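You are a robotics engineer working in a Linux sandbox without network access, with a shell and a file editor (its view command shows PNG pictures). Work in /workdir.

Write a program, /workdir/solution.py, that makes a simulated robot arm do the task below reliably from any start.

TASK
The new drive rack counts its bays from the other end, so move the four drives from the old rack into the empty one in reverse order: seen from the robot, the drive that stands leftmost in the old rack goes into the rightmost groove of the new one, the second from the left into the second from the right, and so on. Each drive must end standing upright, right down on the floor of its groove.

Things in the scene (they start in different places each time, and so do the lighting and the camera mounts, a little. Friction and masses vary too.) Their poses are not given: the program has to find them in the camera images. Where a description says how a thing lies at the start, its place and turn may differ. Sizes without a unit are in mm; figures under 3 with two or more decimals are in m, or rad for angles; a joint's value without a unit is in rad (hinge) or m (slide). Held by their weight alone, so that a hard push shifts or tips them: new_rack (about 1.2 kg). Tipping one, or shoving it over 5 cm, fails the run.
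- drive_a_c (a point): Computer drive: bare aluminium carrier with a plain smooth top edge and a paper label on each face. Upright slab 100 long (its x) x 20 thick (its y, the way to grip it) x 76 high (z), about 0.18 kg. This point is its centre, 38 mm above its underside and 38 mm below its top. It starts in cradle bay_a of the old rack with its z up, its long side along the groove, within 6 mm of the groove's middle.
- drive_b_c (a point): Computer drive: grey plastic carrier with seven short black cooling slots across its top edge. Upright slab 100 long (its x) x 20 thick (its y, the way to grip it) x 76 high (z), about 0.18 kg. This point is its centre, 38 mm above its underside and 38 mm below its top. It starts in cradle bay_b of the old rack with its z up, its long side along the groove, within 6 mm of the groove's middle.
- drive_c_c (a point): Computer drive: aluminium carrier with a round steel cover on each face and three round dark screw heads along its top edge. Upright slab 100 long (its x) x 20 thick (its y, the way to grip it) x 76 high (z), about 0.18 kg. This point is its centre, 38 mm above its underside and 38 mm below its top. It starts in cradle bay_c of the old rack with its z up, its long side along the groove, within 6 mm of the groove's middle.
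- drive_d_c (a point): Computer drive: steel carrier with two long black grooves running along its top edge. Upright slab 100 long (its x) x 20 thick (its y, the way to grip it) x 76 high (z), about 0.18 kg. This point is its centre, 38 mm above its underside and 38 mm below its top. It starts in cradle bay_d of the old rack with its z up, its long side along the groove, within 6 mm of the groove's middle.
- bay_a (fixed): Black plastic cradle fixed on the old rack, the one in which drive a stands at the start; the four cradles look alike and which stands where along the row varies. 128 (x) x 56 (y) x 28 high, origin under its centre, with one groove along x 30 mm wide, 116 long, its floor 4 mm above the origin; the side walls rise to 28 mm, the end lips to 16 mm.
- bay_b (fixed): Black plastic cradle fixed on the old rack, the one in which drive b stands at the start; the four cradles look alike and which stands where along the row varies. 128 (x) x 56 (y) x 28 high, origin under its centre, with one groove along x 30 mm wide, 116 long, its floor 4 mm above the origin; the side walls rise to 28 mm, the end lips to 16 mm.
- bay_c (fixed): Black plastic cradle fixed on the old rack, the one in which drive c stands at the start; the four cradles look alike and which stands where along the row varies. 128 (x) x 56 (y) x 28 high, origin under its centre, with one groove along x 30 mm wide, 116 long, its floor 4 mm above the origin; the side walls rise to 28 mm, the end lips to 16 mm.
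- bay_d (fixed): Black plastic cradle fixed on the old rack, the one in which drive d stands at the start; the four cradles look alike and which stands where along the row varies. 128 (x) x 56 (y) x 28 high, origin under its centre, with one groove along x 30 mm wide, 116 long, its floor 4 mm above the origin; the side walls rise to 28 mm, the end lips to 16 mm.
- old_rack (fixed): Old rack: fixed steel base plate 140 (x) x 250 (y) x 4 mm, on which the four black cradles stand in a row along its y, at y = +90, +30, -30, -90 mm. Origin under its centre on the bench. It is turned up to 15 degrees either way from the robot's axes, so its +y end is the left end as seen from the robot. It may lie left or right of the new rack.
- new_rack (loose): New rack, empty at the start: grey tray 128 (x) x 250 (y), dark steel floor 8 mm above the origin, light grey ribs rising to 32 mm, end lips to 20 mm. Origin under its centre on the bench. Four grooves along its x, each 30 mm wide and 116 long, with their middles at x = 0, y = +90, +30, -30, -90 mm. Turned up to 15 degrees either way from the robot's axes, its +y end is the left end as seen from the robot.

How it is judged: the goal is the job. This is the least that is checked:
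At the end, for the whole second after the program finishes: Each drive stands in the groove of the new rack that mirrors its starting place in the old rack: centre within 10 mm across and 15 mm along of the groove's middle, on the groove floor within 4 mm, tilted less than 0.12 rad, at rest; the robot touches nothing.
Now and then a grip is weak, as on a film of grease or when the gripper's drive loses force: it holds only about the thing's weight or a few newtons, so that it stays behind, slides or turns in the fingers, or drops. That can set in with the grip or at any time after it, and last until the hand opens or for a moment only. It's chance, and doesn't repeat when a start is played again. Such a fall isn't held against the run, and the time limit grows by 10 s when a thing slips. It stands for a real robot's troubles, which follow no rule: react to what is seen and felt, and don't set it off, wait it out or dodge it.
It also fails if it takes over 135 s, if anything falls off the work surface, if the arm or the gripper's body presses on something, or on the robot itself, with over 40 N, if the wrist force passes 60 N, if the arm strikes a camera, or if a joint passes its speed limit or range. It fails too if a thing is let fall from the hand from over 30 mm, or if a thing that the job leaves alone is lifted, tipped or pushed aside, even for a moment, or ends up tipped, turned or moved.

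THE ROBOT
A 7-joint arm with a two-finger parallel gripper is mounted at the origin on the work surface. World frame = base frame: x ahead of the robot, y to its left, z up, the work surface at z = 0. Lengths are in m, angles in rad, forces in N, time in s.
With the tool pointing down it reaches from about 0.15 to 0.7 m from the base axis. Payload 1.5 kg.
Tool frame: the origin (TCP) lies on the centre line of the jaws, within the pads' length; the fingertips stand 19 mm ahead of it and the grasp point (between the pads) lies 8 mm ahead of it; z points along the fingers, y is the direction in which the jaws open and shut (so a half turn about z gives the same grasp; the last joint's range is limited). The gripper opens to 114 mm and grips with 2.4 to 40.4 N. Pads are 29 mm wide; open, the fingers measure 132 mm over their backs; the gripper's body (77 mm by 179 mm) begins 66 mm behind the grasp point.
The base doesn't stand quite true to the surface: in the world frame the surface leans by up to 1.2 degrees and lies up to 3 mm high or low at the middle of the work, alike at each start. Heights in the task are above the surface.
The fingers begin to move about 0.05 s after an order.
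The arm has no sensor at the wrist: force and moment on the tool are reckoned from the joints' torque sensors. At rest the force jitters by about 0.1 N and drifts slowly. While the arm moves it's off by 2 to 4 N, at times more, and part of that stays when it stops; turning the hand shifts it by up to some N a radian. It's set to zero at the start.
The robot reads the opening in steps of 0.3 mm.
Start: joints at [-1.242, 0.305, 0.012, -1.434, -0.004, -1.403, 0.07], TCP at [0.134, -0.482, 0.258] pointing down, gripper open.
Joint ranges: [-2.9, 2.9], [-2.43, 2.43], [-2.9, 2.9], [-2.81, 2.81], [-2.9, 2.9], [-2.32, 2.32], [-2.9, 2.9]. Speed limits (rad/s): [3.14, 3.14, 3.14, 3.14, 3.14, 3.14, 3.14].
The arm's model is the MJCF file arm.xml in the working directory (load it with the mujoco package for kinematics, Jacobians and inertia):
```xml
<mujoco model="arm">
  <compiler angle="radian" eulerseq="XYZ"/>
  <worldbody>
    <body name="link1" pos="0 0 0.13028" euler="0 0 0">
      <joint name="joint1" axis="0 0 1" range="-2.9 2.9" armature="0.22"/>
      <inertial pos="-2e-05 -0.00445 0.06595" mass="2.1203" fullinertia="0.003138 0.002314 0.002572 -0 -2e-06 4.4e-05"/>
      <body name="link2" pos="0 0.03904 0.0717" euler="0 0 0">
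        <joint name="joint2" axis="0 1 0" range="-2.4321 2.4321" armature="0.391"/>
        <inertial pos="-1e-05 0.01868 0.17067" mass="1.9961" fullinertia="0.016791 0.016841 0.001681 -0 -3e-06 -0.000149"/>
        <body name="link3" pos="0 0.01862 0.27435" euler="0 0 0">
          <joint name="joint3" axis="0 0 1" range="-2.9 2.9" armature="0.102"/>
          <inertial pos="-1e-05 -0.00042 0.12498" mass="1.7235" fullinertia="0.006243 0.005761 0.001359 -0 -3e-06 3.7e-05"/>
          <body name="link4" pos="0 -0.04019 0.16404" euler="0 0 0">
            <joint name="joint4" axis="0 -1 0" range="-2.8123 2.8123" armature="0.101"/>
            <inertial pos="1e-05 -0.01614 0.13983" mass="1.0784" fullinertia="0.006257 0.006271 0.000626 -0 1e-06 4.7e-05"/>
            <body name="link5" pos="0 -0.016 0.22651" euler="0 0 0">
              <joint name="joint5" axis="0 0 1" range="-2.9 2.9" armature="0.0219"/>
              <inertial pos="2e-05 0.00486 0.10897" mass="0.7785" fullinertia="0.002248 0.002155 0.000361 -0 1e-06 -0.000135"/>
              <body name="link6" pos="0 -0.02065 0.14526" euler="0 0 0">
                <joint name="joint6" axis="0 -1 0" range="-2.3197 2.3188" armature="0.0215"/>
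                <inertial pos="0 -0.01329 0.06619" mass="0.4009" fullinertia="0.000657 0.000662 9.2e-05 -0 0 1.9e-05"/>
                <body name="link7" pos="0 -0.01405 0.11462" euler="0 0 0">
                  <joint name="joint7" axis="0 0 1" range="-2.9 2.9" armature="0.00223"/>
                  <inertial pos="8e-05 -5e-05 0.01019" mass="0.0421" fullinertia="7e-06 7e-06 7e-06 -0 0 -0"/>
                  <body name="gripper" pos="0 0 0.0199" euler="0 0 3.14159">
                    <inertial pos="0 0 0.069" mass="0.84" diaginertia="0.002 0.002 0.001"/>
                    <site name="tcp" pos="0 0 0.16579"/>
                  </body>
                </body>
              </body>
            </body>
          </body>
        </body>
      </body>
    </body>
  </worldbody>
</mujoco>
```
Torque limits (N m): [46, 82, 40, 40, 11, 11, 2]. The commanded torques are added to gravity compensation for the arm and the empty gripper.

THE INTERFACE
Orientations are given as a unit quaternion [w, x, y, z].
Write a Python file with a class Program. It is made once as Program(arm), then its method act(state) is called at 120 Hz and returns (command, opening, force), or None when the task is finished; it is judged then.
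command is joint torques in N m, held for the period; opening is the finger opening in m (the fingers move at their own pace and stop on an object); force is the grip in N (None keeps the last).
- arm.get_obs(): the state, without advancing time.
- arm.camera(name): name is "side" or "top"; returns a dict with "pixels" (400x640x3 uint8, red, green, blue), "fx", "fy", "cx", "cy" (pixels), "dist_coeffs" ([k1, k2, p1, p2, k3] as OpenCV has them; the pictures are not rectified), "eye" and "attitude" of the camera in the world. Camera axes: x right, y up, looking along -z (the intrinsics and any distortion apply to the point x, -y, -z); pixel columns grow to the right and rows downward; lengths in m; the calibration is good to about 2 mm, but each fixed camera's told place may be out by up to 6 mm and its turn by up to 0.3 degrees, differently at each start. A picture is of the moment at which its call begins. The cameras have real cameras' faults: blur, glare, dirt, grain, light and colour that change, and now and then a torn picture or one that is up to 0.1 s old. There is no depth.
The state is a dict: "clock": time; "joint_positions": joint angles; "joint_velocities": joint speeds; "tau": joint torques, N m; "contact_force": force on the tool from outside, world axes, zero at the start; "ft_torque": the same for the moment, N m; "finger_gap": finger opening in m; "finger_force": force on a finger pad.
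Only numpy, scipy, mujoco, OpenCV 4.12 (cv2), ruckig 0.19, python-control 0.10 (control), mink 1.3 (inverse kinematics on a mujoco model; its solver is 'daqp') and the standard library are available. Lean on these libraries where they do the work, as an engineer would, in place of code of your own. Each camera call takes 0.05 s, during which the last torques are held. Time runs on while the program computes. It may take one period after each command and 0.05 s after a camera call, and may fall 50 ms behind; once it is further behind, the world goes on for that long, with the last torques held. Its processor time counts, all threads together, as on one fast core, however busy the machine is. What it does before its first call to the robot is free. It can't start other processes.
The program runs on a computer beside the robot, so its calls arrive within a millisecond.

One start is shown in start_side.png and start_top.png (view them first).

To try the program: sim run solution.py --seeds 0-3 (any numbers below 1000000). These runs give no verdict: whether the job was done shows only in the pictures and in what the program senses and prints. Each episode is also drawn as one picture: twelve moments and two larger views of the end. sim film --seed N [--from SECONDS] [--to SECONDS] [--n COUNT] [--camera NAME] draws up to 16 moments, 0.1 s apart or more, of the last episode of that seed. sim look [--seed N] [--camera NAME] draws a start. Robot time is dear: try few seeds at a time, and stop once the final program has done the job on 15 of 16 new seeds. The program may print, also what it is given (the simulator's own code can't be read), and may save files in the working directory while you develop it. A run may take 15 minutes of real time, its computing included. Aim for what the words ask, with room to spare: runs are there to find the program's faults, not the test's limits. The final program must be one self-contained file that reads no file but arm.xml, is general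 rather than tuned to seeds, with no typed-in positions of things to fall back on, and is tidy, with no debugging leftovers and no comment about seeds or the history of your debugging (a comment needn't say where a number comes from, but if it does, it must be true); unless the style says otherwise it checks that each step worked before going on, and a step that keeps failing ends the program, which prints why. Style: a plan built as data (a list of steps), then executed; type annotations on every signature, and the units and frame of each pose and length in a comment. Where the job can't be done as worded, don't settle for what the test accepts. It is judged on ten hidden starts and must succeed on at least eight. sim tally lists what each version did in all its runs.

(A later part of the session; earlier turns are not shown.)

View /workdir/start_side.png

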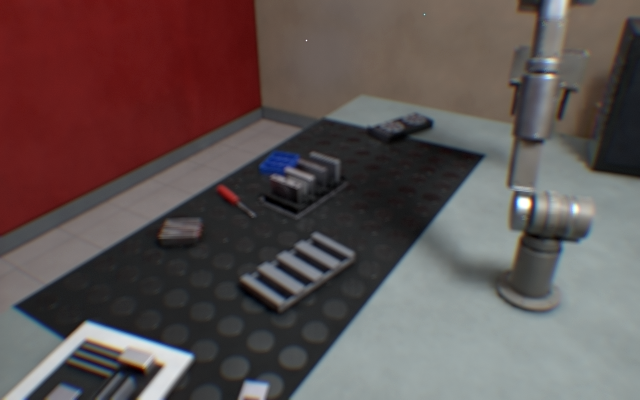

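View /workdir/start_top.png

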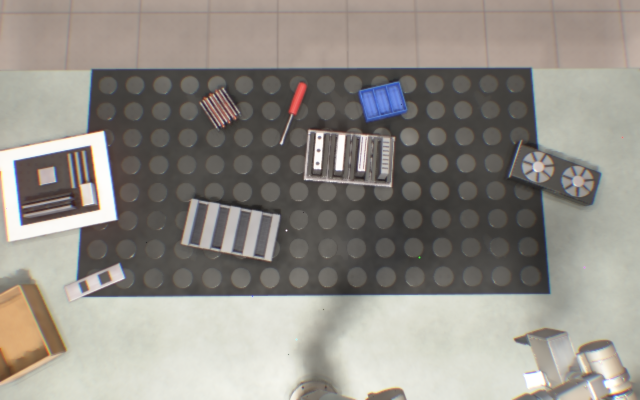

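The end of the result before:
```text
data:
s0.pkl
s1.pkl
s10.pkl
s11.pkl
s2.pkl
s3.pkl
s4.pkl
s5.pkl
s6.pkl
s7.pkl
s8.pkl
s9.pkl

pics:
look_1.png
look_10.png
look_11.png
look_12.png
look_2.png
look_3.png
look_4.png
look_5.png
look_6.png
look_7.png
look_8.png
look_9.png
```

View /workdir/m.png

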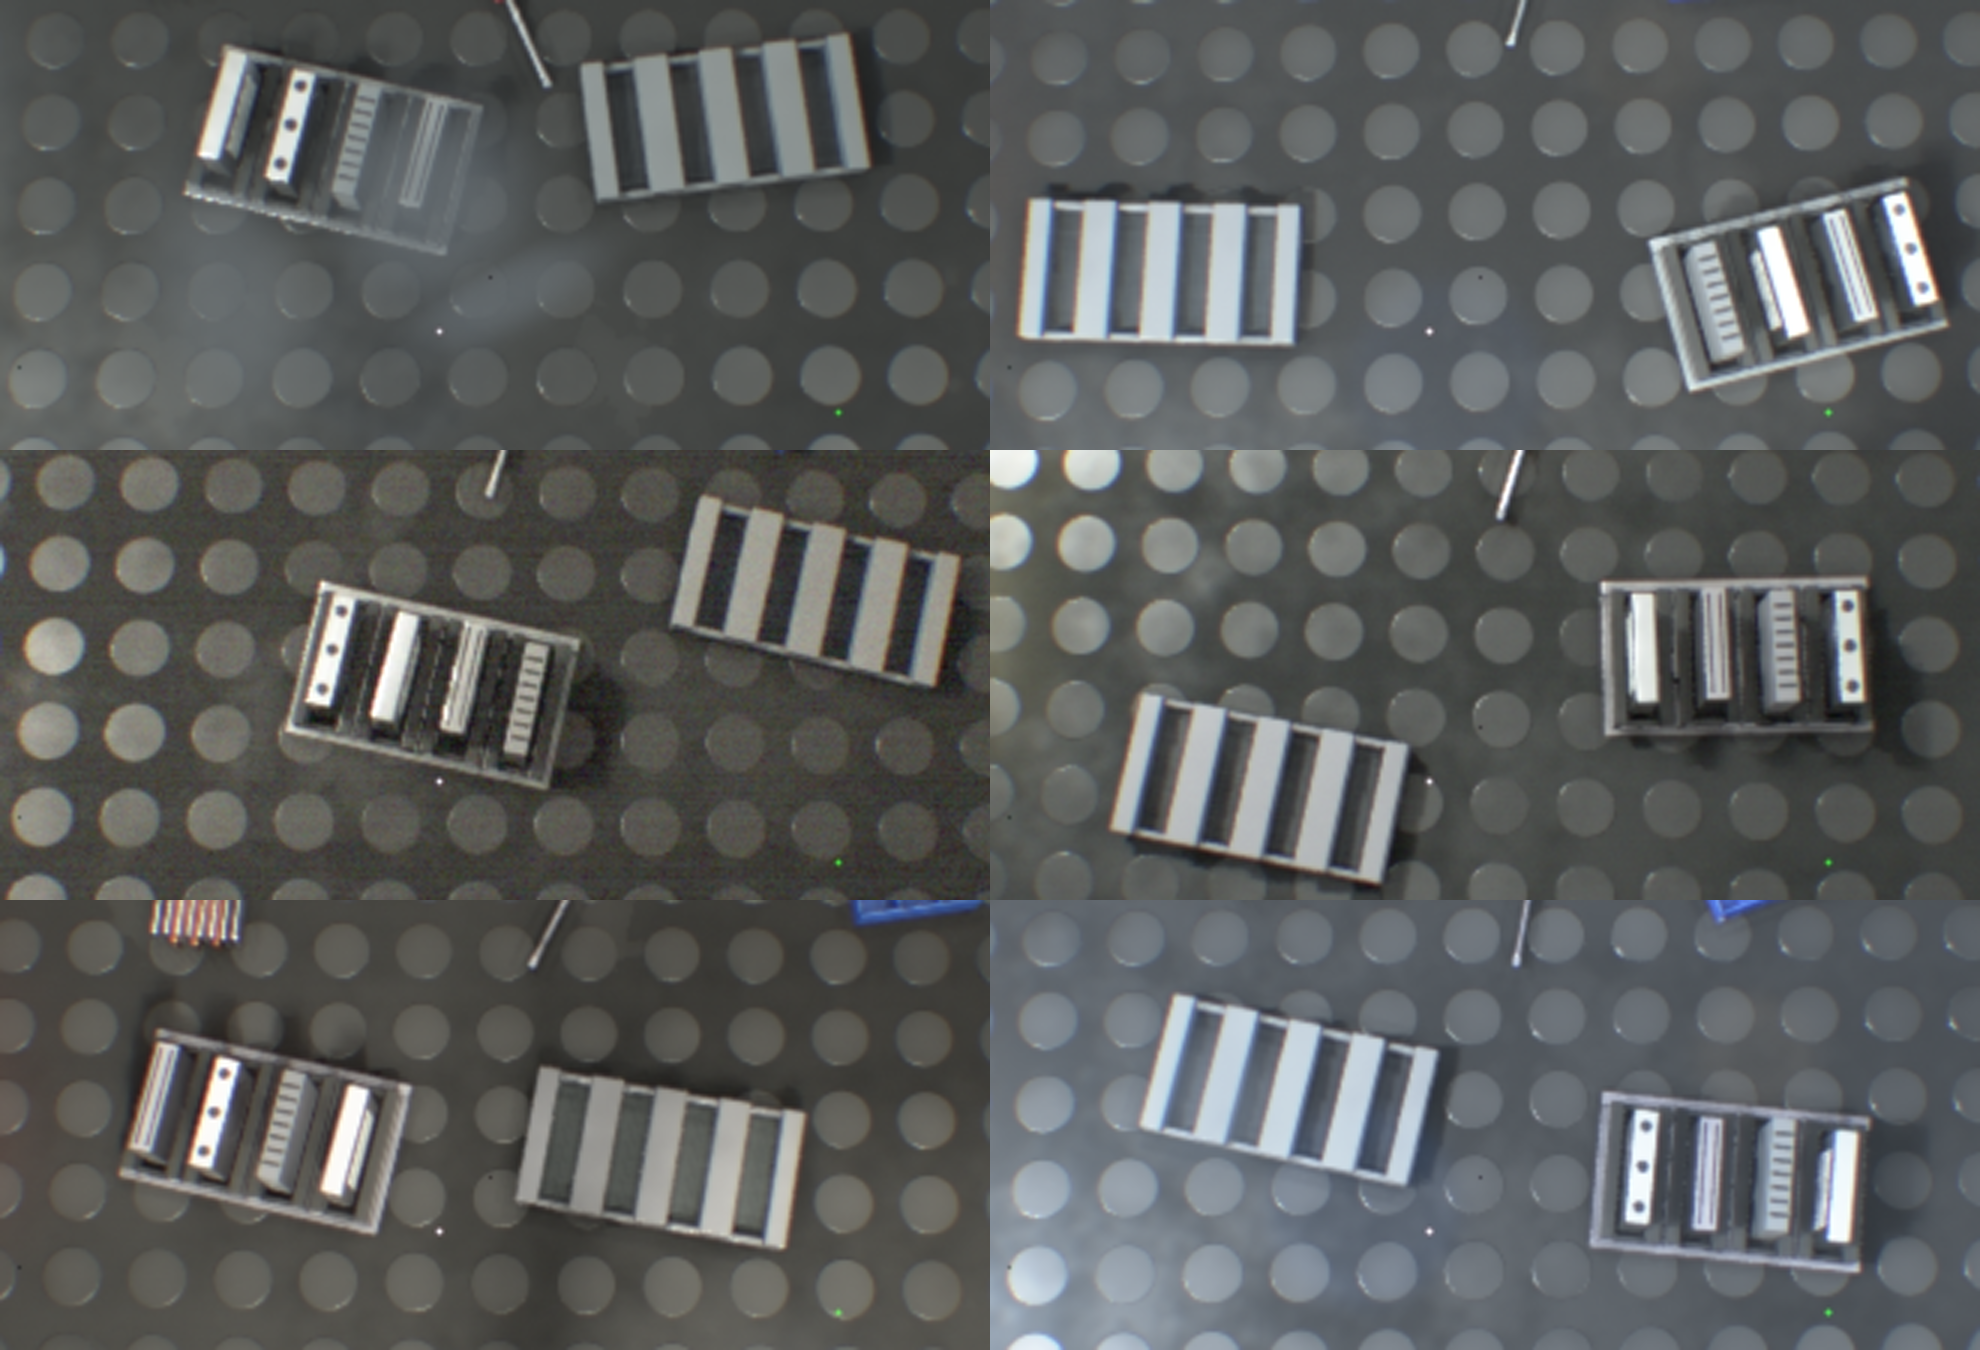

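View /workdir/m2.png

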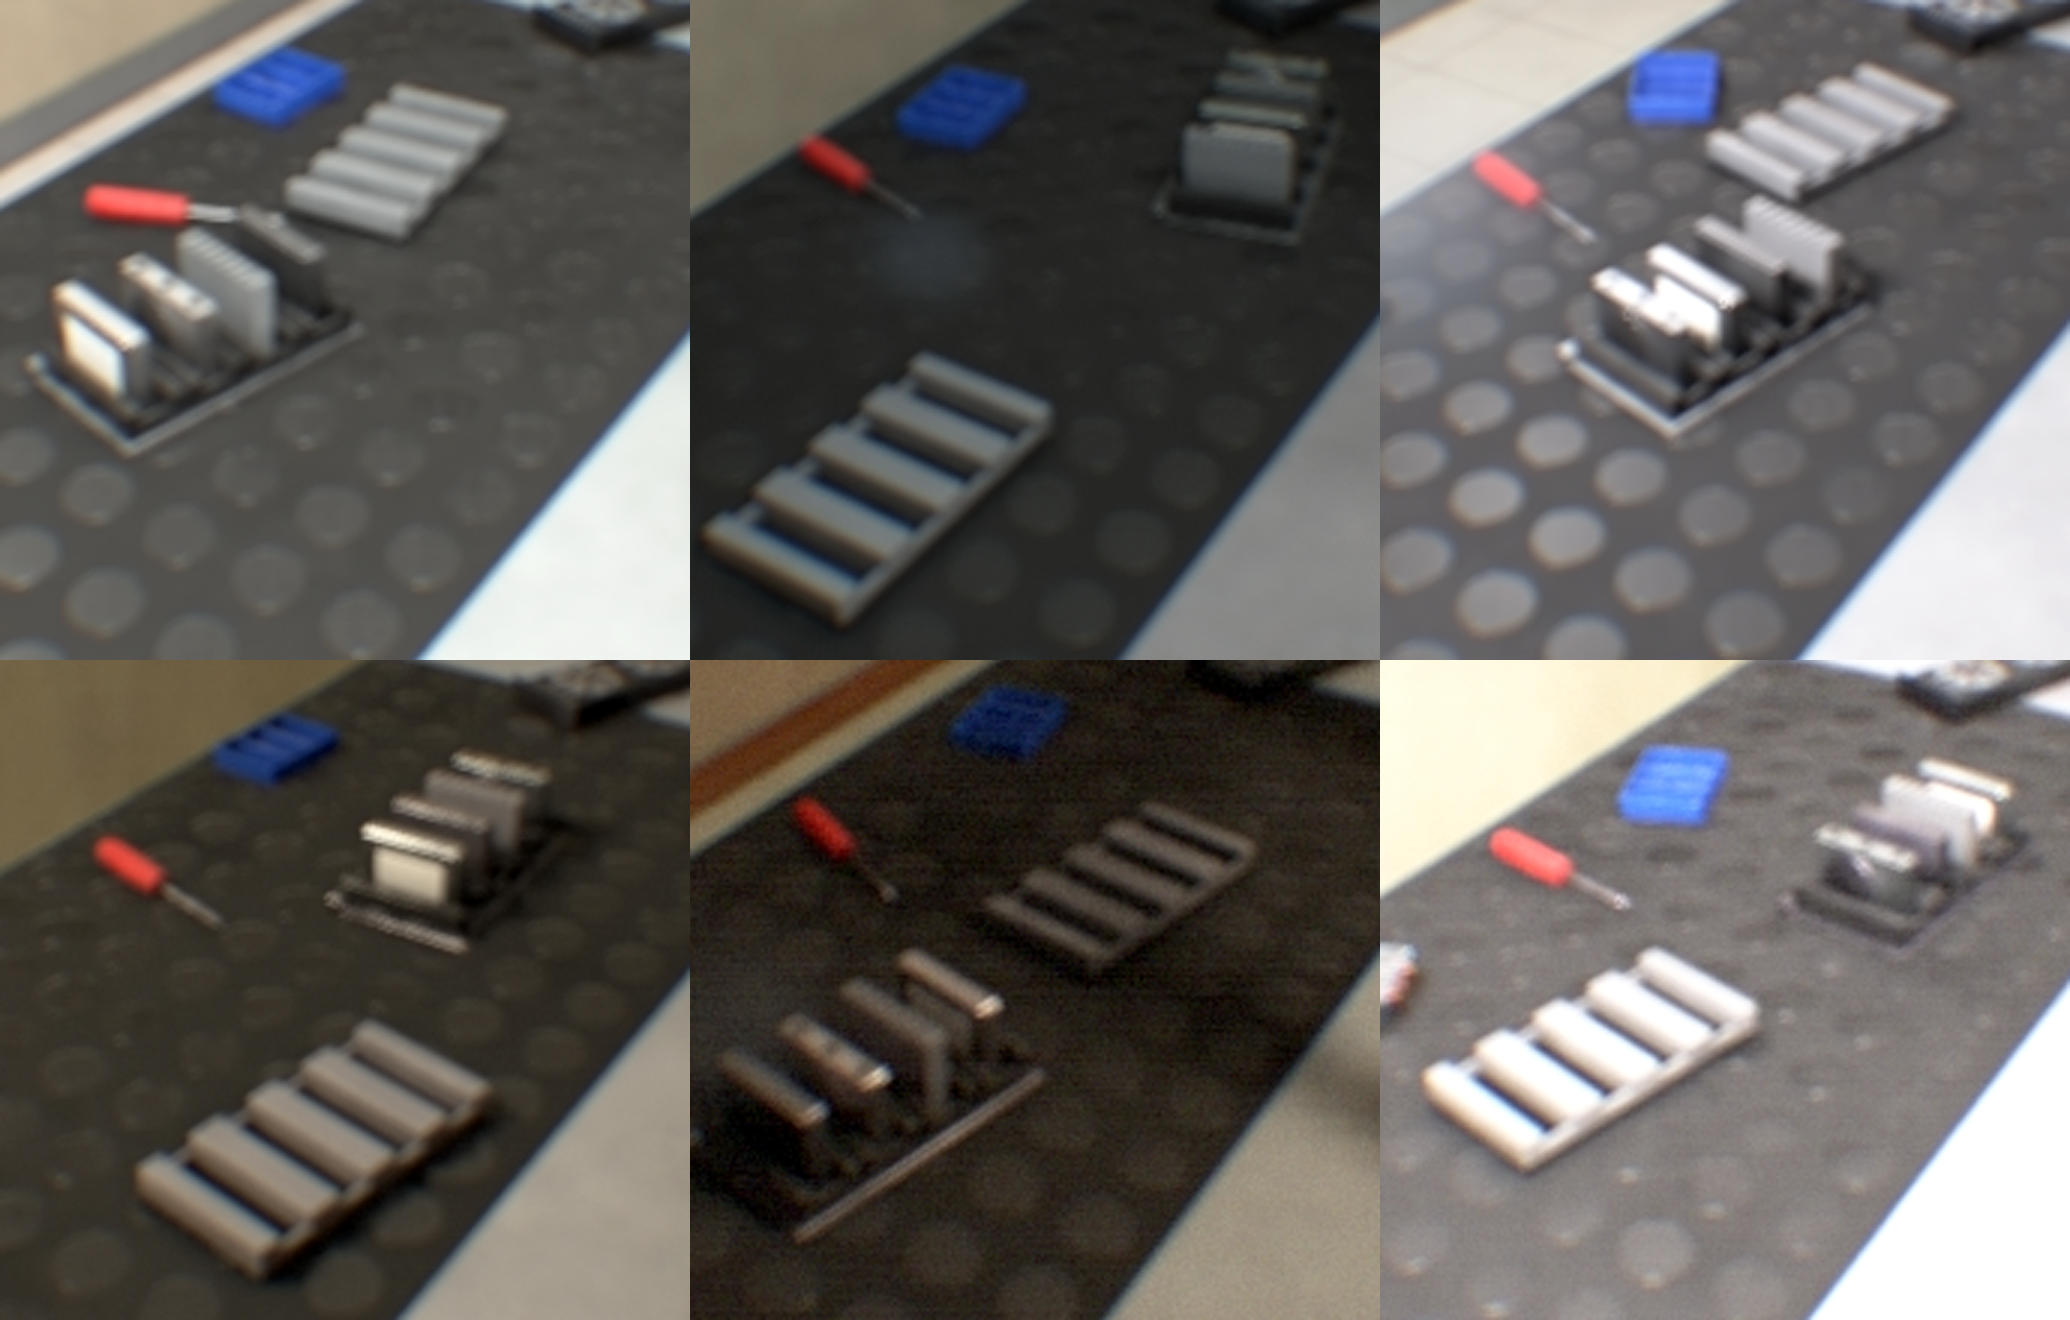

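```bash
cd /workdir; mkdir -p parts; cat > parts/a_head.py <<'E'
from __future__ import annotations

from collections import deque
from dataclasses import dataclass, replace
from typing import Any, Callable, Generator, Sequence

import cv2
import mink
import mujoco
import numpy as np
import ruckig
from scipy.ndimage import map_coordinates
from scipy.spatial.transform import Rotation

cv2.setNumThreads(1)

Array = np.ndarray
type Job[T] = Generator[None, None, T]  # yields once per control period, returns a T

DT = 1 / 120  # s, control period

# Sizes in m, each in the frame of its own thing: x along the grooves, y across, z above the bench.
DRIVE_LENGTH, DRIVE_THICKNESS, DRIVE_HEIGHT = 0.100, 0.020, 0.076
GROOVE_Y = (0.090, 0.030, -0.030, -0.090)  # left to right, in both racks
RACK_HALF_X, RACK_HALF_Y = 0.064, 0.125
OLD_PLATE_HALF_X, OLD_PLATE_TOP, OLD_CRADLES_HALF_Y, OLD_FLOOR = 0.070, 0.004, 0.118, 0.008
NEW_FLOOR, LIP_TOP, RIB_TOP = 0.008, 0.020, 0.032
RIBS = ((0.115, 0.010), (0.060, 0.015), (0.0, 0.015), (-0.060, 0.015), (-0.115, 0.010))  # y, half width


class StepFailed(Exception):
    """A step did not work, and trying again did not help."""


@dataclass(frozen=True)
class Pose:
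    """Place on the bench: x, y in m and yaw in rad about z, world frame."""

    x: float
    y: float
    yaw: float

    @property
    def xy(self) -> Array:
        return np.array([self.x, self.y])

    @property
    def axes(self) -> Array:
        """2x2 matrix whose columns are this pose's x and y axes in the world frame."""
        c, s = np.cos(self.yaw), np.sin(self.yaw)
        return np.array([[c, -s], [s, c]])

    def moved(self, along: float = 0.0, across: float = 0.0, turn: float = 0.0) -> Pose:
        """This pose shifted (m) and turned (rad) in its own frame."""
        return Pose(*(self.xy + self.axes @ (along, across)), self.yaw + turn)

    def local(self, xy: Array) -> Array:
        """World points (m) in this pose's frame."""
        return (xy - self.xy) @ self.axes


class Bench:
    """The work surface: a plane in the world frame, fitted to the points touched so far."""

    def __init__(self) -> None:
        self.points: list[Array] = []  # m, world frame
        self.centre = np.zeros(3)  # m, world frame
        self.slope = np.zeros(2)  # dz/dx, dz/dy

    def add(self, point: Array) -> None:
        """Take in a touched point (m, world frame); a slope that the points don't show stays level."""
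        self.points.append(point)
        self.centre = np.mean(self.points, axis=0)
        d = np.array(self.points) - self.centre
        self.slope = np.linalg.solve(d[:, :2].T @ d[:, :2] + 5e-4 * np.eye(2), d[:, :2].T @ d[:, 2])

    def point(self, xy: Array, height: float | Array = 0.0) -> Array:
        """World points (m) that lie `height` (m) above the surface at the world places xy (m)."""
        z = self.centre[2] + (xy - self.centre[:2]) @ self.slope + height
        return np.concatenate([xy, np.asarray(z)[..., None]], axis=-1)

    def height(self, point: Array) -> float:
        """Height (m) of a world point (m) above the surface."""
        return float(point[2] - self.point(point[:2])[2])

    def lean(self) -> Array:
        """Rotation vector (rad, world frame) that takes the world's z axis to the surface normal."""
        return np.array([self.slope[1], -self.slope[0], 0.0])

E
cat > parts/b_vision.py <<'E'

# ---------------------------------------------------------------- vision

@dataclass(frozen=True)
class Face:
    """Level rectangle of a thing: centre y, half sizes and height in m, in the thing's frame."""

    y: float
    half_x: float
    half_y: float
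    height: float
    shade: float = 1.0  # positive: brighter than what lies around it; negative: darker


NEW_RACK_FACES = tuple(Face(y, RACK_HALF_X, half, RIB_TOP) for y, half in RIBS)
OLD_PLATE_FACES = (Face(0.0, OLD_PLATE_HALF_X, RACK_HALF_Y, OLD_PLATE_TOP),)


def drive_top(floor: float, y: float = 0.0) -> Face:
    """Top edge of a drive that stands `floor` m above the bench, at y (m) in the thing's frame."""
    return Face(y, DRIVE_LENGTH / 2, DRIVE_THICKNESS / 2, floor + DRIVE_HEIGHT)


def outline(faces: Sequence[Face]) -> tuple[Array, Array]:
    """Pairs of points (m, the thing's frame) just inside and just outside the edges of the faces."""
    spacing, reach = 0.004, 0.002  # m
    points, normals = [], []
    for face in faces:
        for side in (-1.0, 1.0):
            for x in np.linspace(-1, 1, int(2 * face.half_x / spacing)) * (face.half_x - reach):
                points.append((x, face.y + side * face.half_y, face.height))
                normals.append((0.0, side, 0.0))
            for y in np.linspace(-1, 1, int(2 * face.half_y / spacing)) * (face.half_y - reach):
                points.append((side * face.half_x, face.y + y, face.height))
                normals.append((side, 0.0, 0.0))
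    return np.array(points) - reach * np.array(normals), np.array(points) + reach * np.array(normals)


class View:
    """What the top camera shows: the median of a few pictures, and where world points fall in it."""

    CELL = 0.003  # m, grid of the coarse search
    GRID_X = np.arange(0.12, 0.76, CELL)  # m, world frame: the arm's reach
    GRID_Y = np.arange(-0.60, 0.60, CELL)

    def __init__(self, shot: dict[str, Any], grey: Array, bench: Bench, shift: Callable[[Array], Array]) -> None:
        self.shot, self.bench, self.shift = shot, bench, shift
        self.image = cv2.GaussianBlur(grey.astype(np.float32), (0, 0), 0.6)
        self.axes = Rotation.from_quat(shot["attitude"], scalar_first=True).as_matrix() * (1, -1, -1)

    def pixels(self, xy: Array, height: float | Array) -> tuple[Array, Array]:
        """Columns and rows of the points `height` (m) above the world places xy (m)."""
        p = (self.bench.point(xy, height) - self.shift(xy) - self.shot["eye"]) @ self.axes
        x, y = p[..., 0] / p[..., 2], p[..., 1] / p[..., 2]
        return self.shot["fx"] * x + self.shot["cx"], self.shot["fy"] * y + self.shot["cy"]

    def sample(self, pose: Pose, points: Array) -> Array:
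        """Brightness at points (m) given in the frame of `pose`."""
        u, v = self.pixels(pose.xy + points[:, :2] @ pose.axes.T, points[:, 2])
        return map_coordinates(self.image, [v, u], order=1, mode="nearest")

    def plan(self, height: float) -> Job[Array]:
        """The picture laid out on the search grid, true for things `height` m above the bench."""
        strips = []
        for xs in np.array_split(self.GRID_X, 8):
            u, v = self.pixels(np.stack(np.meshgrid(xs, self.GRID_Y, indexing="ij"), axis=-1), height)
            strips.append(cv2.remap(self.image, u.astype(np.float32), v.astype(np.float32), cv2.INTER_LINEAR,
                                    borderMode=cv2.BORDER_REPLICATE))
            yield
        return np.vstack(strips)

    def search(self, faces: Sequence[Face]) -> Job[tuple[Pose, float]]:
        """Rough world pose at which a rack's bright faces match best, and the correlation there."""
        plan = np.log((yield from self.plan(faces[0].height)) + 20.0)
        rows, cols = 30, 48  # half size of the template, cells
        grid = self.CELL * np.stack(np.mgrid[-rows:rows + 1, -cols:cols + 1], axis=-1)
        best = (Pose(0.0, 0.0, 0.0), -1.0)
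        for yaw in np.radians(np.arange(-18, 19, 3)):
            local = Pose(0.0, 0.0, yaw).local(grid)
            template = sum((np.abs(local - (0.0, f.y)) < (f.half_x, f.half_y)).all(axis=-1) for f in faces)
            match = cv2.matchTemplate(plan, template.astype(np.float32), cv2.TM_CCOEFF_NORMED)
            _, score, _, (col, row) = cv2.minMaxLoc(match)
            if score > best[1]:
                best = (Pose(self.GRID_X[row + rows], self.GRID_Y[col + cols], yaw), score)
            yield
        return best

    def contrast(self, pose: Pose, edges: tuple[Array, Array]) -> float:
        """How clearly an outline shows at a world pose: mean step in brightness, with glare toned down."""
        step = self.sample(pose, edges[0]) - self.sample(pose, edges[1])
        return float(np.mean(step / np.sqrt(1.0 + np.abs(step) / 40.0)))

    def fit(self, pose: Pose, faces: Sequence[Face]) -> Job[tuple[Pose, float]]:
        """World pose near `pose` that lays the faces' edges on those in the picture, and its contrast."""
        edges = outline(faces)
        radius = np.linalg.norm(edges[0][:, :2], axis=1).max()  # m
        moves = np.vstack([np.eye(3), -np.eye(3)]) * (1.0, 1.0, 1.0 / radius)
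        score = self.contrast(pose, edges)
        for stride in (0.004, 0.002, 0.001, 0.0005, 0.0002):  # m
            while True:
                trials = [pose.moved(*move) for move in stride * moves]
                scores = [self.contrast(trial, edges) for trial in trials]
                yield
                if max(scores) <= score:
                    break
                pose, score = trials[int(np.argmax(scores))], max(scores)
        return pose, score

E
cat > tv.py <<'E'
exec(open('parts/a_head.py').read()+open('parts/b_vision.py').read())
import pickle,time
def run(g):
    n=0;m=0
    try:
        while True:
            t=time.perf_counter();next(g);n+=1;m=max(m,time.perf_counter()-t)
    except StopIteration as e: run.n+=n; run.m=max(run.m,m); return e.value
T=[]
for s in range(12):
    run.n=0;run.m=0
    d=pickle.load(open(f'data/s{s}.pkl','rb'))['top']
    g=np.median([cv2.cvtColor(c['pixels'],cv2.COLOR_RGB2GRAY) for c in d],0)
    v=View(d[0],g,Bench(),lambda xy:0)
    n,sn=run(v.search(NEW_RACK_FACES)); n,cn=run(v.fit(n,NEW_RACK_FACES))
    F=[drive_top(OLD_FLOOR,y) for y in GROOVE_Y]
    o,so=run(v.search(F)); o1,c1=run(v.fit(o,F)); o,co=run(v.fit(o1,OLD_PLATE_FACES))
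    D=[run(v.fit(o1.moved(0,y),[drive_top(OLD_FLOOR)])) for y in GROOVE_Y]
    print(s,'new %.3f %.3f %.2f sc %.2f %.0f'%(n.x,n.y,n.yaw,sn,cn),'old %.3f %.3f %.2f sc %.2f %.0f'%(o.x,o.y,o.yaw,so,co),[(*np.round(1e3*(o.local(p.xy)-(0,y)),1).tolist(),round(float(np.degrees(p.yaw-o.yaw)),1),round(c)) for (p,c),y in zip(D,GROOVE_Y)],run.n,round(run.m*1e3))
    im=cv2.cvtColor(cv2.resize(g.astype(np.uint8),None,fx=4,fy=4,interpolation=cv2.INTER_CUBIC),cv2.COLOR_GRAY2BGR)
    for p,fs in [(n,NEW_RACK_FACES),(o,OLD_PLATE_FACES)]+[(p,[drive_top(OLD_FLOOR)]) for p,c in D]:
        for f in fs:
            c=np.array([[1,1],[1,-1],[-1,-1],[-1,1]])*(f.half_x,f.half_y)+(0,f.y)
            uv=np.stack(v.pixels(p.xy+c@p.axes.T,f.height),-1)
            cv2.polylines(im,[np.int32(((uv+.5)*4-.5)*16)],True,(0,0,255),1,cv2.LINE_AA,4)
    for p in (n,o):
        u,w=[int(4*a) for a in v.pixels(p.xy,.03)]
        T.append(im[w-160:w+160,u-230:u+230])
cv2.imwrite('m.png',np.vstack([np.hstack(T[k:k+4]) for k in range(0,24,4)]))
E
python tv.py
```

View /workdir/m.png

```text
0 new 0.660 -0.183 0.11 sc 0.87 29 old 0.632 0.174 -0.24 sc 0.69 13 [(4.0, 5.1, -0.2, 41), (-0.3, 2.1, 0.4, 47), (5.1, 3.3, -0.2, 22), (4.5, 3.1, -0.9, 17)] 122 3
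1 new 0.518 0.339 -0.04 sc 0.86 36 old 0.499 -0.247 0.23 sc 0.67 25 [(-3.1, -0.5, 0.5, 26), (-2.3, -0.7, 0.9, 46), (-2.5, -1.5, 0.8, 42), (-1.0, 2.5, -0.1, 51)] 127 2
2 new 0.651 -0.271 -0.22 sc 0.85 31 old 0.556 0.086 -0.20 sc 0.68 16 [(-2.1, 0.5, -0.3, 47), (-4.3, 3.0, -1.8, 48), (-0.2, 1.2, -0.4, 38), (-7.4, 3.3, -0.0, 40)] 121 2
3 new 0.430 0.254 -0.17 sc 0.83 36 old 0.569 -0.181 0.05 sc 0.67 17 [(-7.2, 2.0, -0.1, 39), (-3.1, -1.2, -0.1, 34), (-8.0, -1.9, 1.0, 25), (-9.2, -0.1, 0.2, 45)] 119 2
4 new 0.531 -0.107 -0.17 sc 0.82 32 old 0.555 0.261 -0.21 sc 0.69 21 [(-4.2, -1.0, 0.4, 38), (-5.9, 3.5, 0.0, 52), (-4.3, 2.7, -0.2, 29), (-3.9, 5.5, -0.9, 43)] 121 2
5 new 0.584 0.208 -0.23 sc 0.81 36 old 0.497 -0.197 -0.12 sc 0.69 14 [(-6.8, 1.0, -0.3, 49), (-6.7, 2.7, 0.9, 39), (-1.1, -0.7, 0.3, 26), (-5.3, 3.2, -0.9, 43)] 130 2
6 new 0.630 -0.254 -0.08 sc 0.84 31 old 0.639 0.208 -0.06 sc 0.70 20 [(6.1, 4.2, -0.2, 38), (0.3, 1.8, 0.7, 30), (3.7, 2.6, 0.7, 41), (-0.8, 3.8, -0.8, 49)] 130 2
7 new 0.489 0.313 0.17 sc 0.80 31 old 0.631 -0.154 -0.13 sc 0.67 21 [(-6.2, 1.1, -0.9, 36), (-5.0, 0.5, 0.7, 43), (-7.2, 4.0, 0.3, 42), (-5.5, 0.3, -1.5, 48)] 128 2
8 new 0.592 -0.304 -0.06 sc 0.83 32 old 0.428 0.186 0.14 sc 0.71 17 [(-4.6, 0.7, -0.3, 41), (-3.0, -0.3, -0.6, 26), (-6.8, 1.0, 0.6, 46), (0.7, -0.6, 0.3, 36)] 114 2
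9 new 0.558 0.232 0.21 sc 0.81 41 old 0.611 -0.140 0.14 sc 0.68 14 [(2.2, 3.0, -1.8, 34), (-4.0, -0.8, 0.8, 44), (6.6, -0.2, 0.1, 35), (5.8, 2.0, 0.6, 25)] 128 2
10 new 0.497 -0.220 0.17 sc 0.83 33 old 0.614 0.099 -0.17 sc 0.73 16 [(-0.7, 1.0, 0.3, 36), (-3.0, -0.6, -0.2, 33), (-1.9, 1.4, -0.2, 45), (-1.9, -0.6, -0.8, 52)] 121 2
11 new 0.558 -0.238 -0.18 sc 0.83 25 old 0.581 0.180 -0.23 sc 0.69 14 [(1.3, -0.8, -1.2, 31), (-6.8, 3.3, -1.2, 31), (-5.1, 0.3, -1.2, 36), (-5.8, 1.1, 0.1, 20)] 126 2
```

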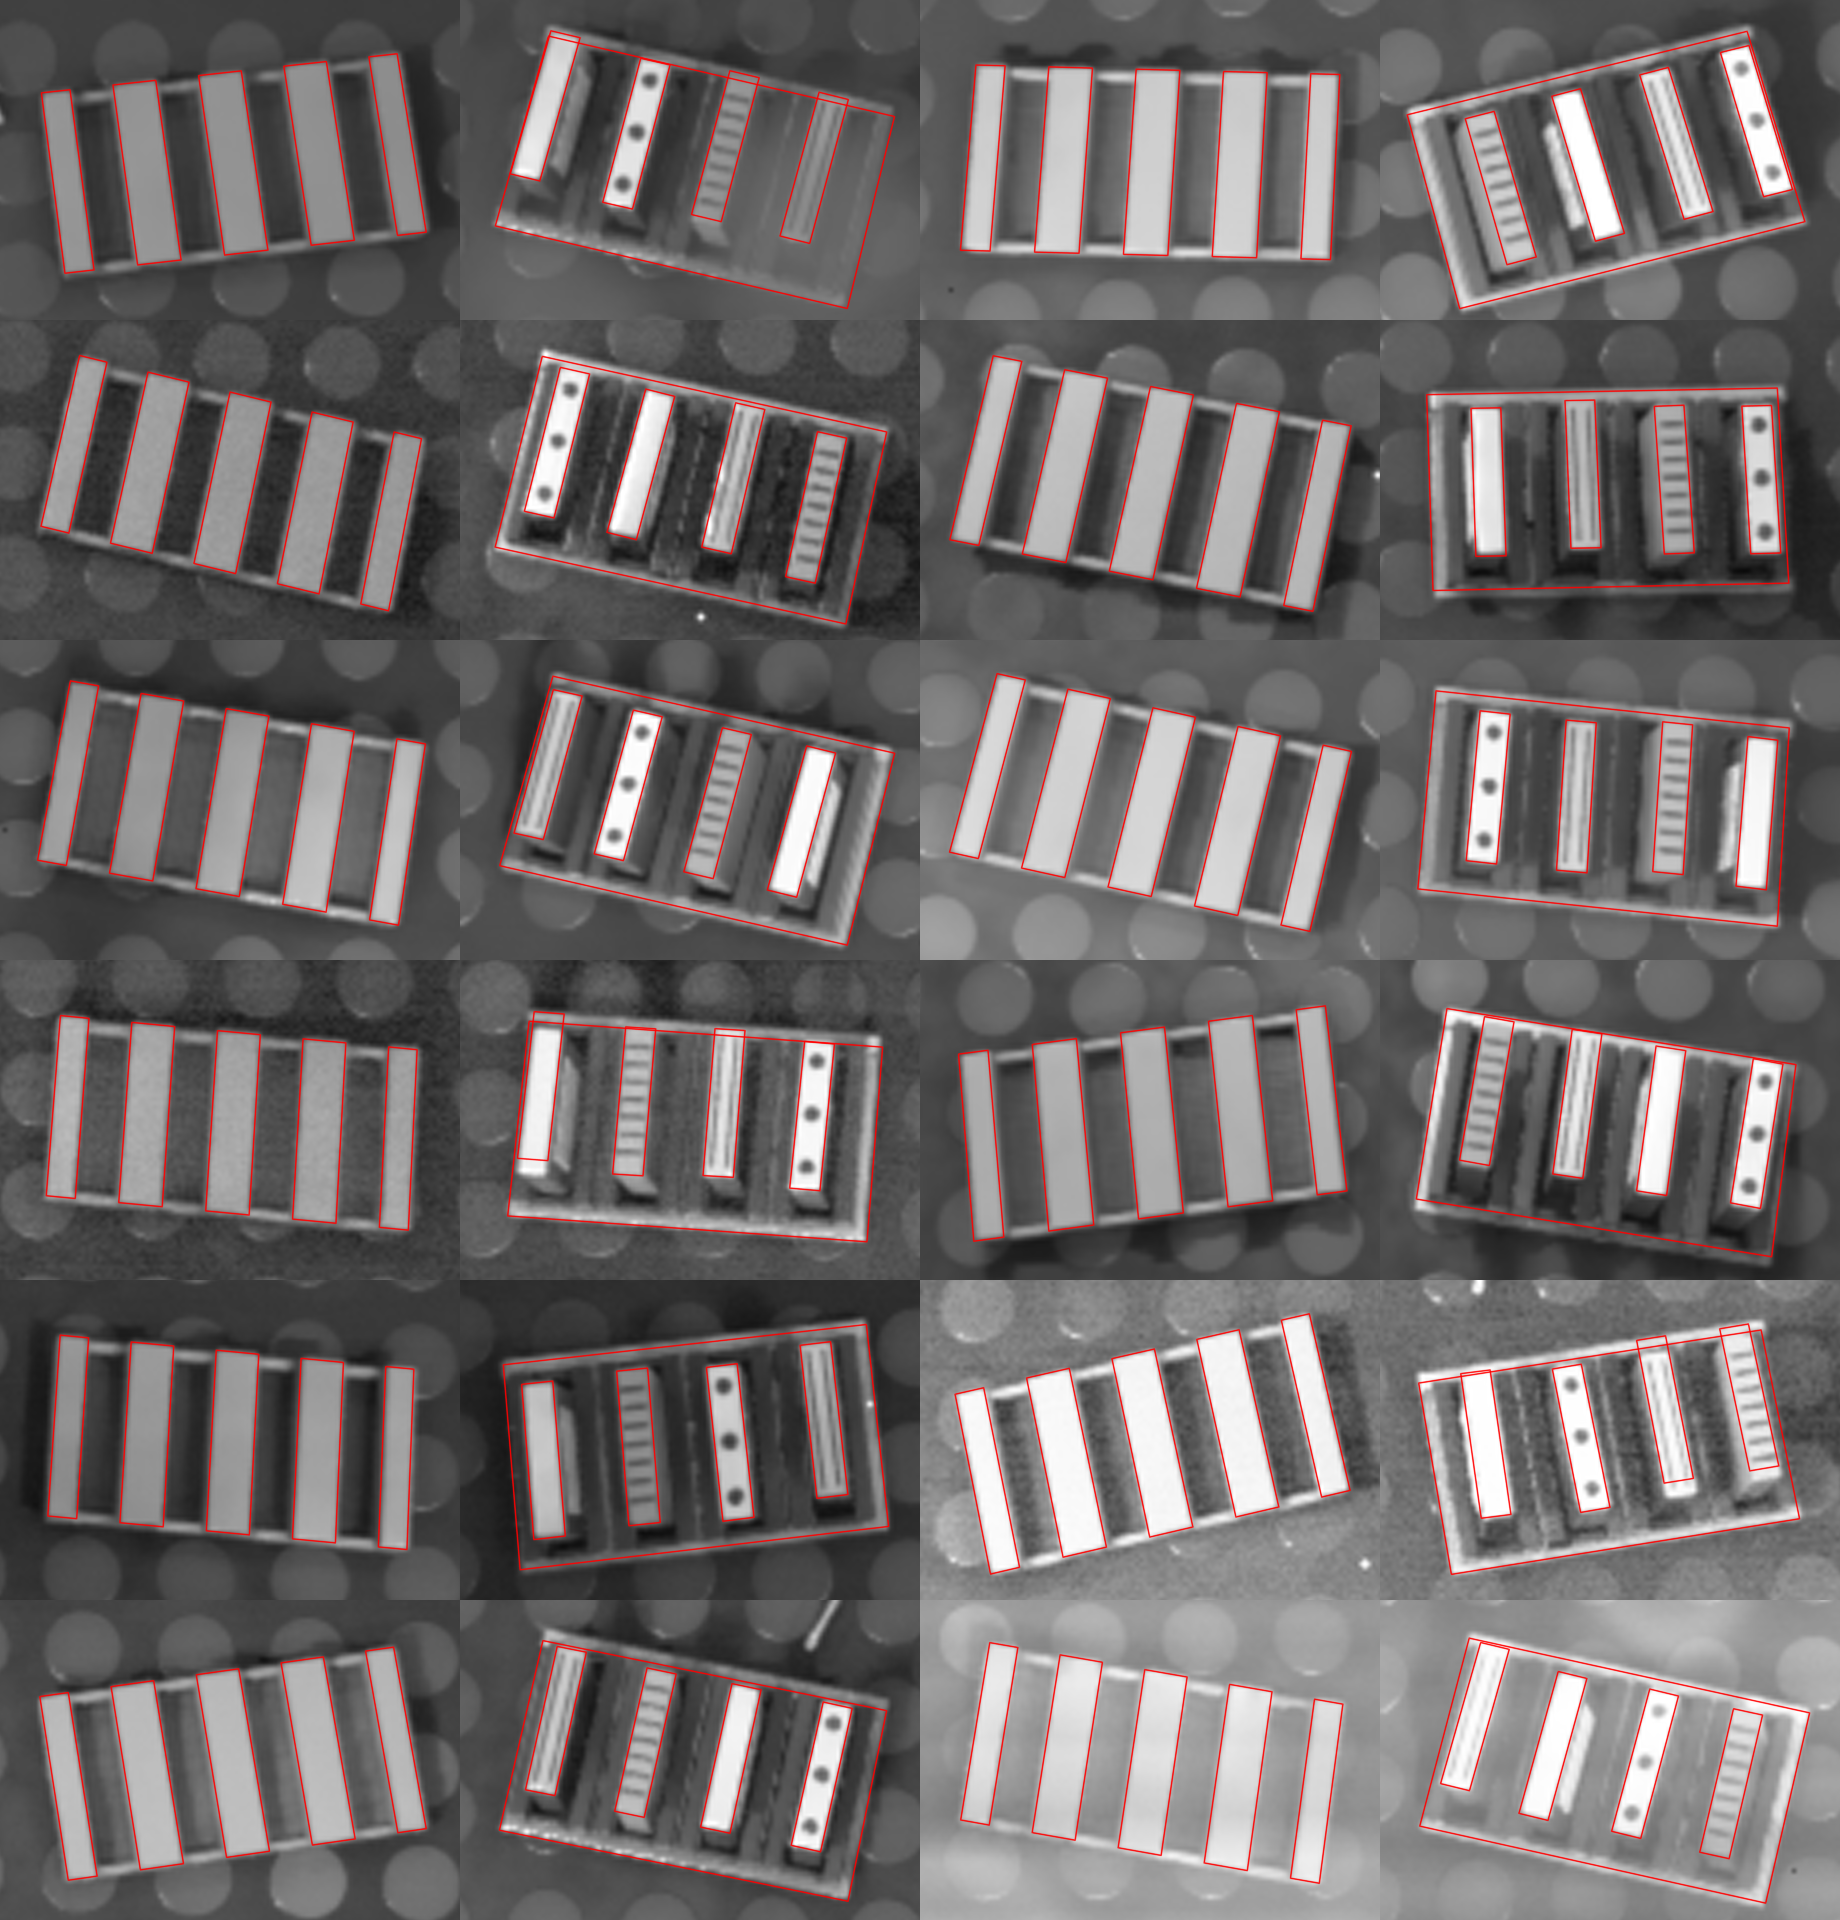

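```bash
cd /workdir; cat > tv2.py <<'E'
exec(open('tv.py').read().split('T=[]')[0])
T=[]
for s in (0,1,3,6,7,8,9,10,11):
    run.n=0;run.m=0
    d=pickle.load(open(f'data/s{s}.pkl','rb'))['top']
    g=np.mean([cv2.cvtColor(c['pixels'],cv2.COLOR_RGB2GRAY) for c in d],0)
    v=View(d[0],g,Bench(),lambda xy:0)
    F=[drive_top(OLD_FLOOR,y) for y in GROOVE_Y]
    o,so=run(v.search(F)); o1,c1=run(v.fit(o,F))
    X,Y=np.mgrid[.1:-.1:-.0005,.16:-.16:-.0005]
    u,w=v.pixels(o1.xy+np.stack([X,Y],-1)@o1.axes.T,.084)
    im=cv2.remap(g.astype(np.float32),np.float32(u),np.float32(w),cv2.INTER_LANCZOS4).clip(0,255).astype(np.uint8)
    im=cv2.cvtColor(im,8); im[100,::4]=im[300,::4]=(0,0,255)
    T.append(im)
cv2.imwrite('m.png',np.vstack([np.hstack(T[k:k+3]) for k in range(0,9,3)]))
E
python tv2.py; python - <<'E'
import mujoco,numpy as np,mink,inspect
m=mujoco.MjModel.from_xml_path('/workdir/arm.xml');d=mujoco.MjData(m)
d.qpos[:]=[-1.242, 0.305, 0.012, -1.434, -0.004, -1.403, 0.07];mujoco.mj_forward(m,d)
print(d.site_xpos,d.site_xmat.reshape(3,3).round(2),mujoco.__version__)
print(mujoco.mj_fullM.__doc__)
M=np.zeros((7,7))
for i in range(7): mujoco.mj_mulM(m,d,M[i],np.eye(7)[i])
print(M.round(3))
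print(inspect.signature(mink.solve_ik),inspect.signature(mink.FrameTask))
E
```

View /workdir/m.png

```text
[[ 0.13380002 -0.48169127  0.25740567]] [[ 0.27 -0.96 -0.  ]
 [-0.96 -0.27  0.  ]
 [-0.    0.   -1.  ]] 3.10.0
mj_fullM(m: mujoco._structs.MjModel, d: mujoco._structs.MjData, dst: typing.Annotated[numpy.typing.NDArray[numpy.float64], "[m, n]", "flags.writeable", "flags.c_contiguous"]) -> None

Convert sparse inertia matrix into full (i.e. dense) matrix.

[[ 8.460e-01 -5.300e-02  4.400e-01  8.000e-03  9.900e-02  7.000e-03
  -1.000e-03]
 [-5.300e-02  1.648e+00  8.300e-02 -3.290e-01  1.800e-02  3.200e-02
  -0.000e+00]
 [ 4.400e-01  8.300e-02  4.580e-01  9.000e-03  8.600e-02  1.800e-02
  -1.000e-03]
 [ 8.000e-03 -3.290e-01  9.000e-03  4.600e-01 -1.700e-02  5.200e-02
   0.000e+00]
 [ 9.900e-02  1.800e-02  8.600e-02 -1.700e-02  6.300e-02 -1.000e-03
   0.000e+00]
 [ 7.000e-03  3.200e-02  1.800e-02  5.200e-02 -1.000e-03  6.100e-02
  -0.000e+00]
 [-1.000e-03 -0.000e+00 -1.000e-03  0.000e+00  0.000e+00 -0.000e+00
   3.000e-03]]
(configuration: mink.configuration.Configuration, tasks: Sequence[mink.tasks.task.BaseTask], dt: float, solver: str, damping: float = 1e-12, safety_break: bool = False, limits: Optional[Sequence[mink.limits.limit.Limit]] = None, constraints: Optional[Sequence[mink.tasks.task.Task]] = None, **kwargs) -> numpy.ndarray (frame_name: 'str | int', frame_type: 'str', position_cost: 'npt.ArrayLike', orientation_cost: 'npt.ArrayLike', gain: 'float' = 1.0, lm_damping: 'float' = 0.0)
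```

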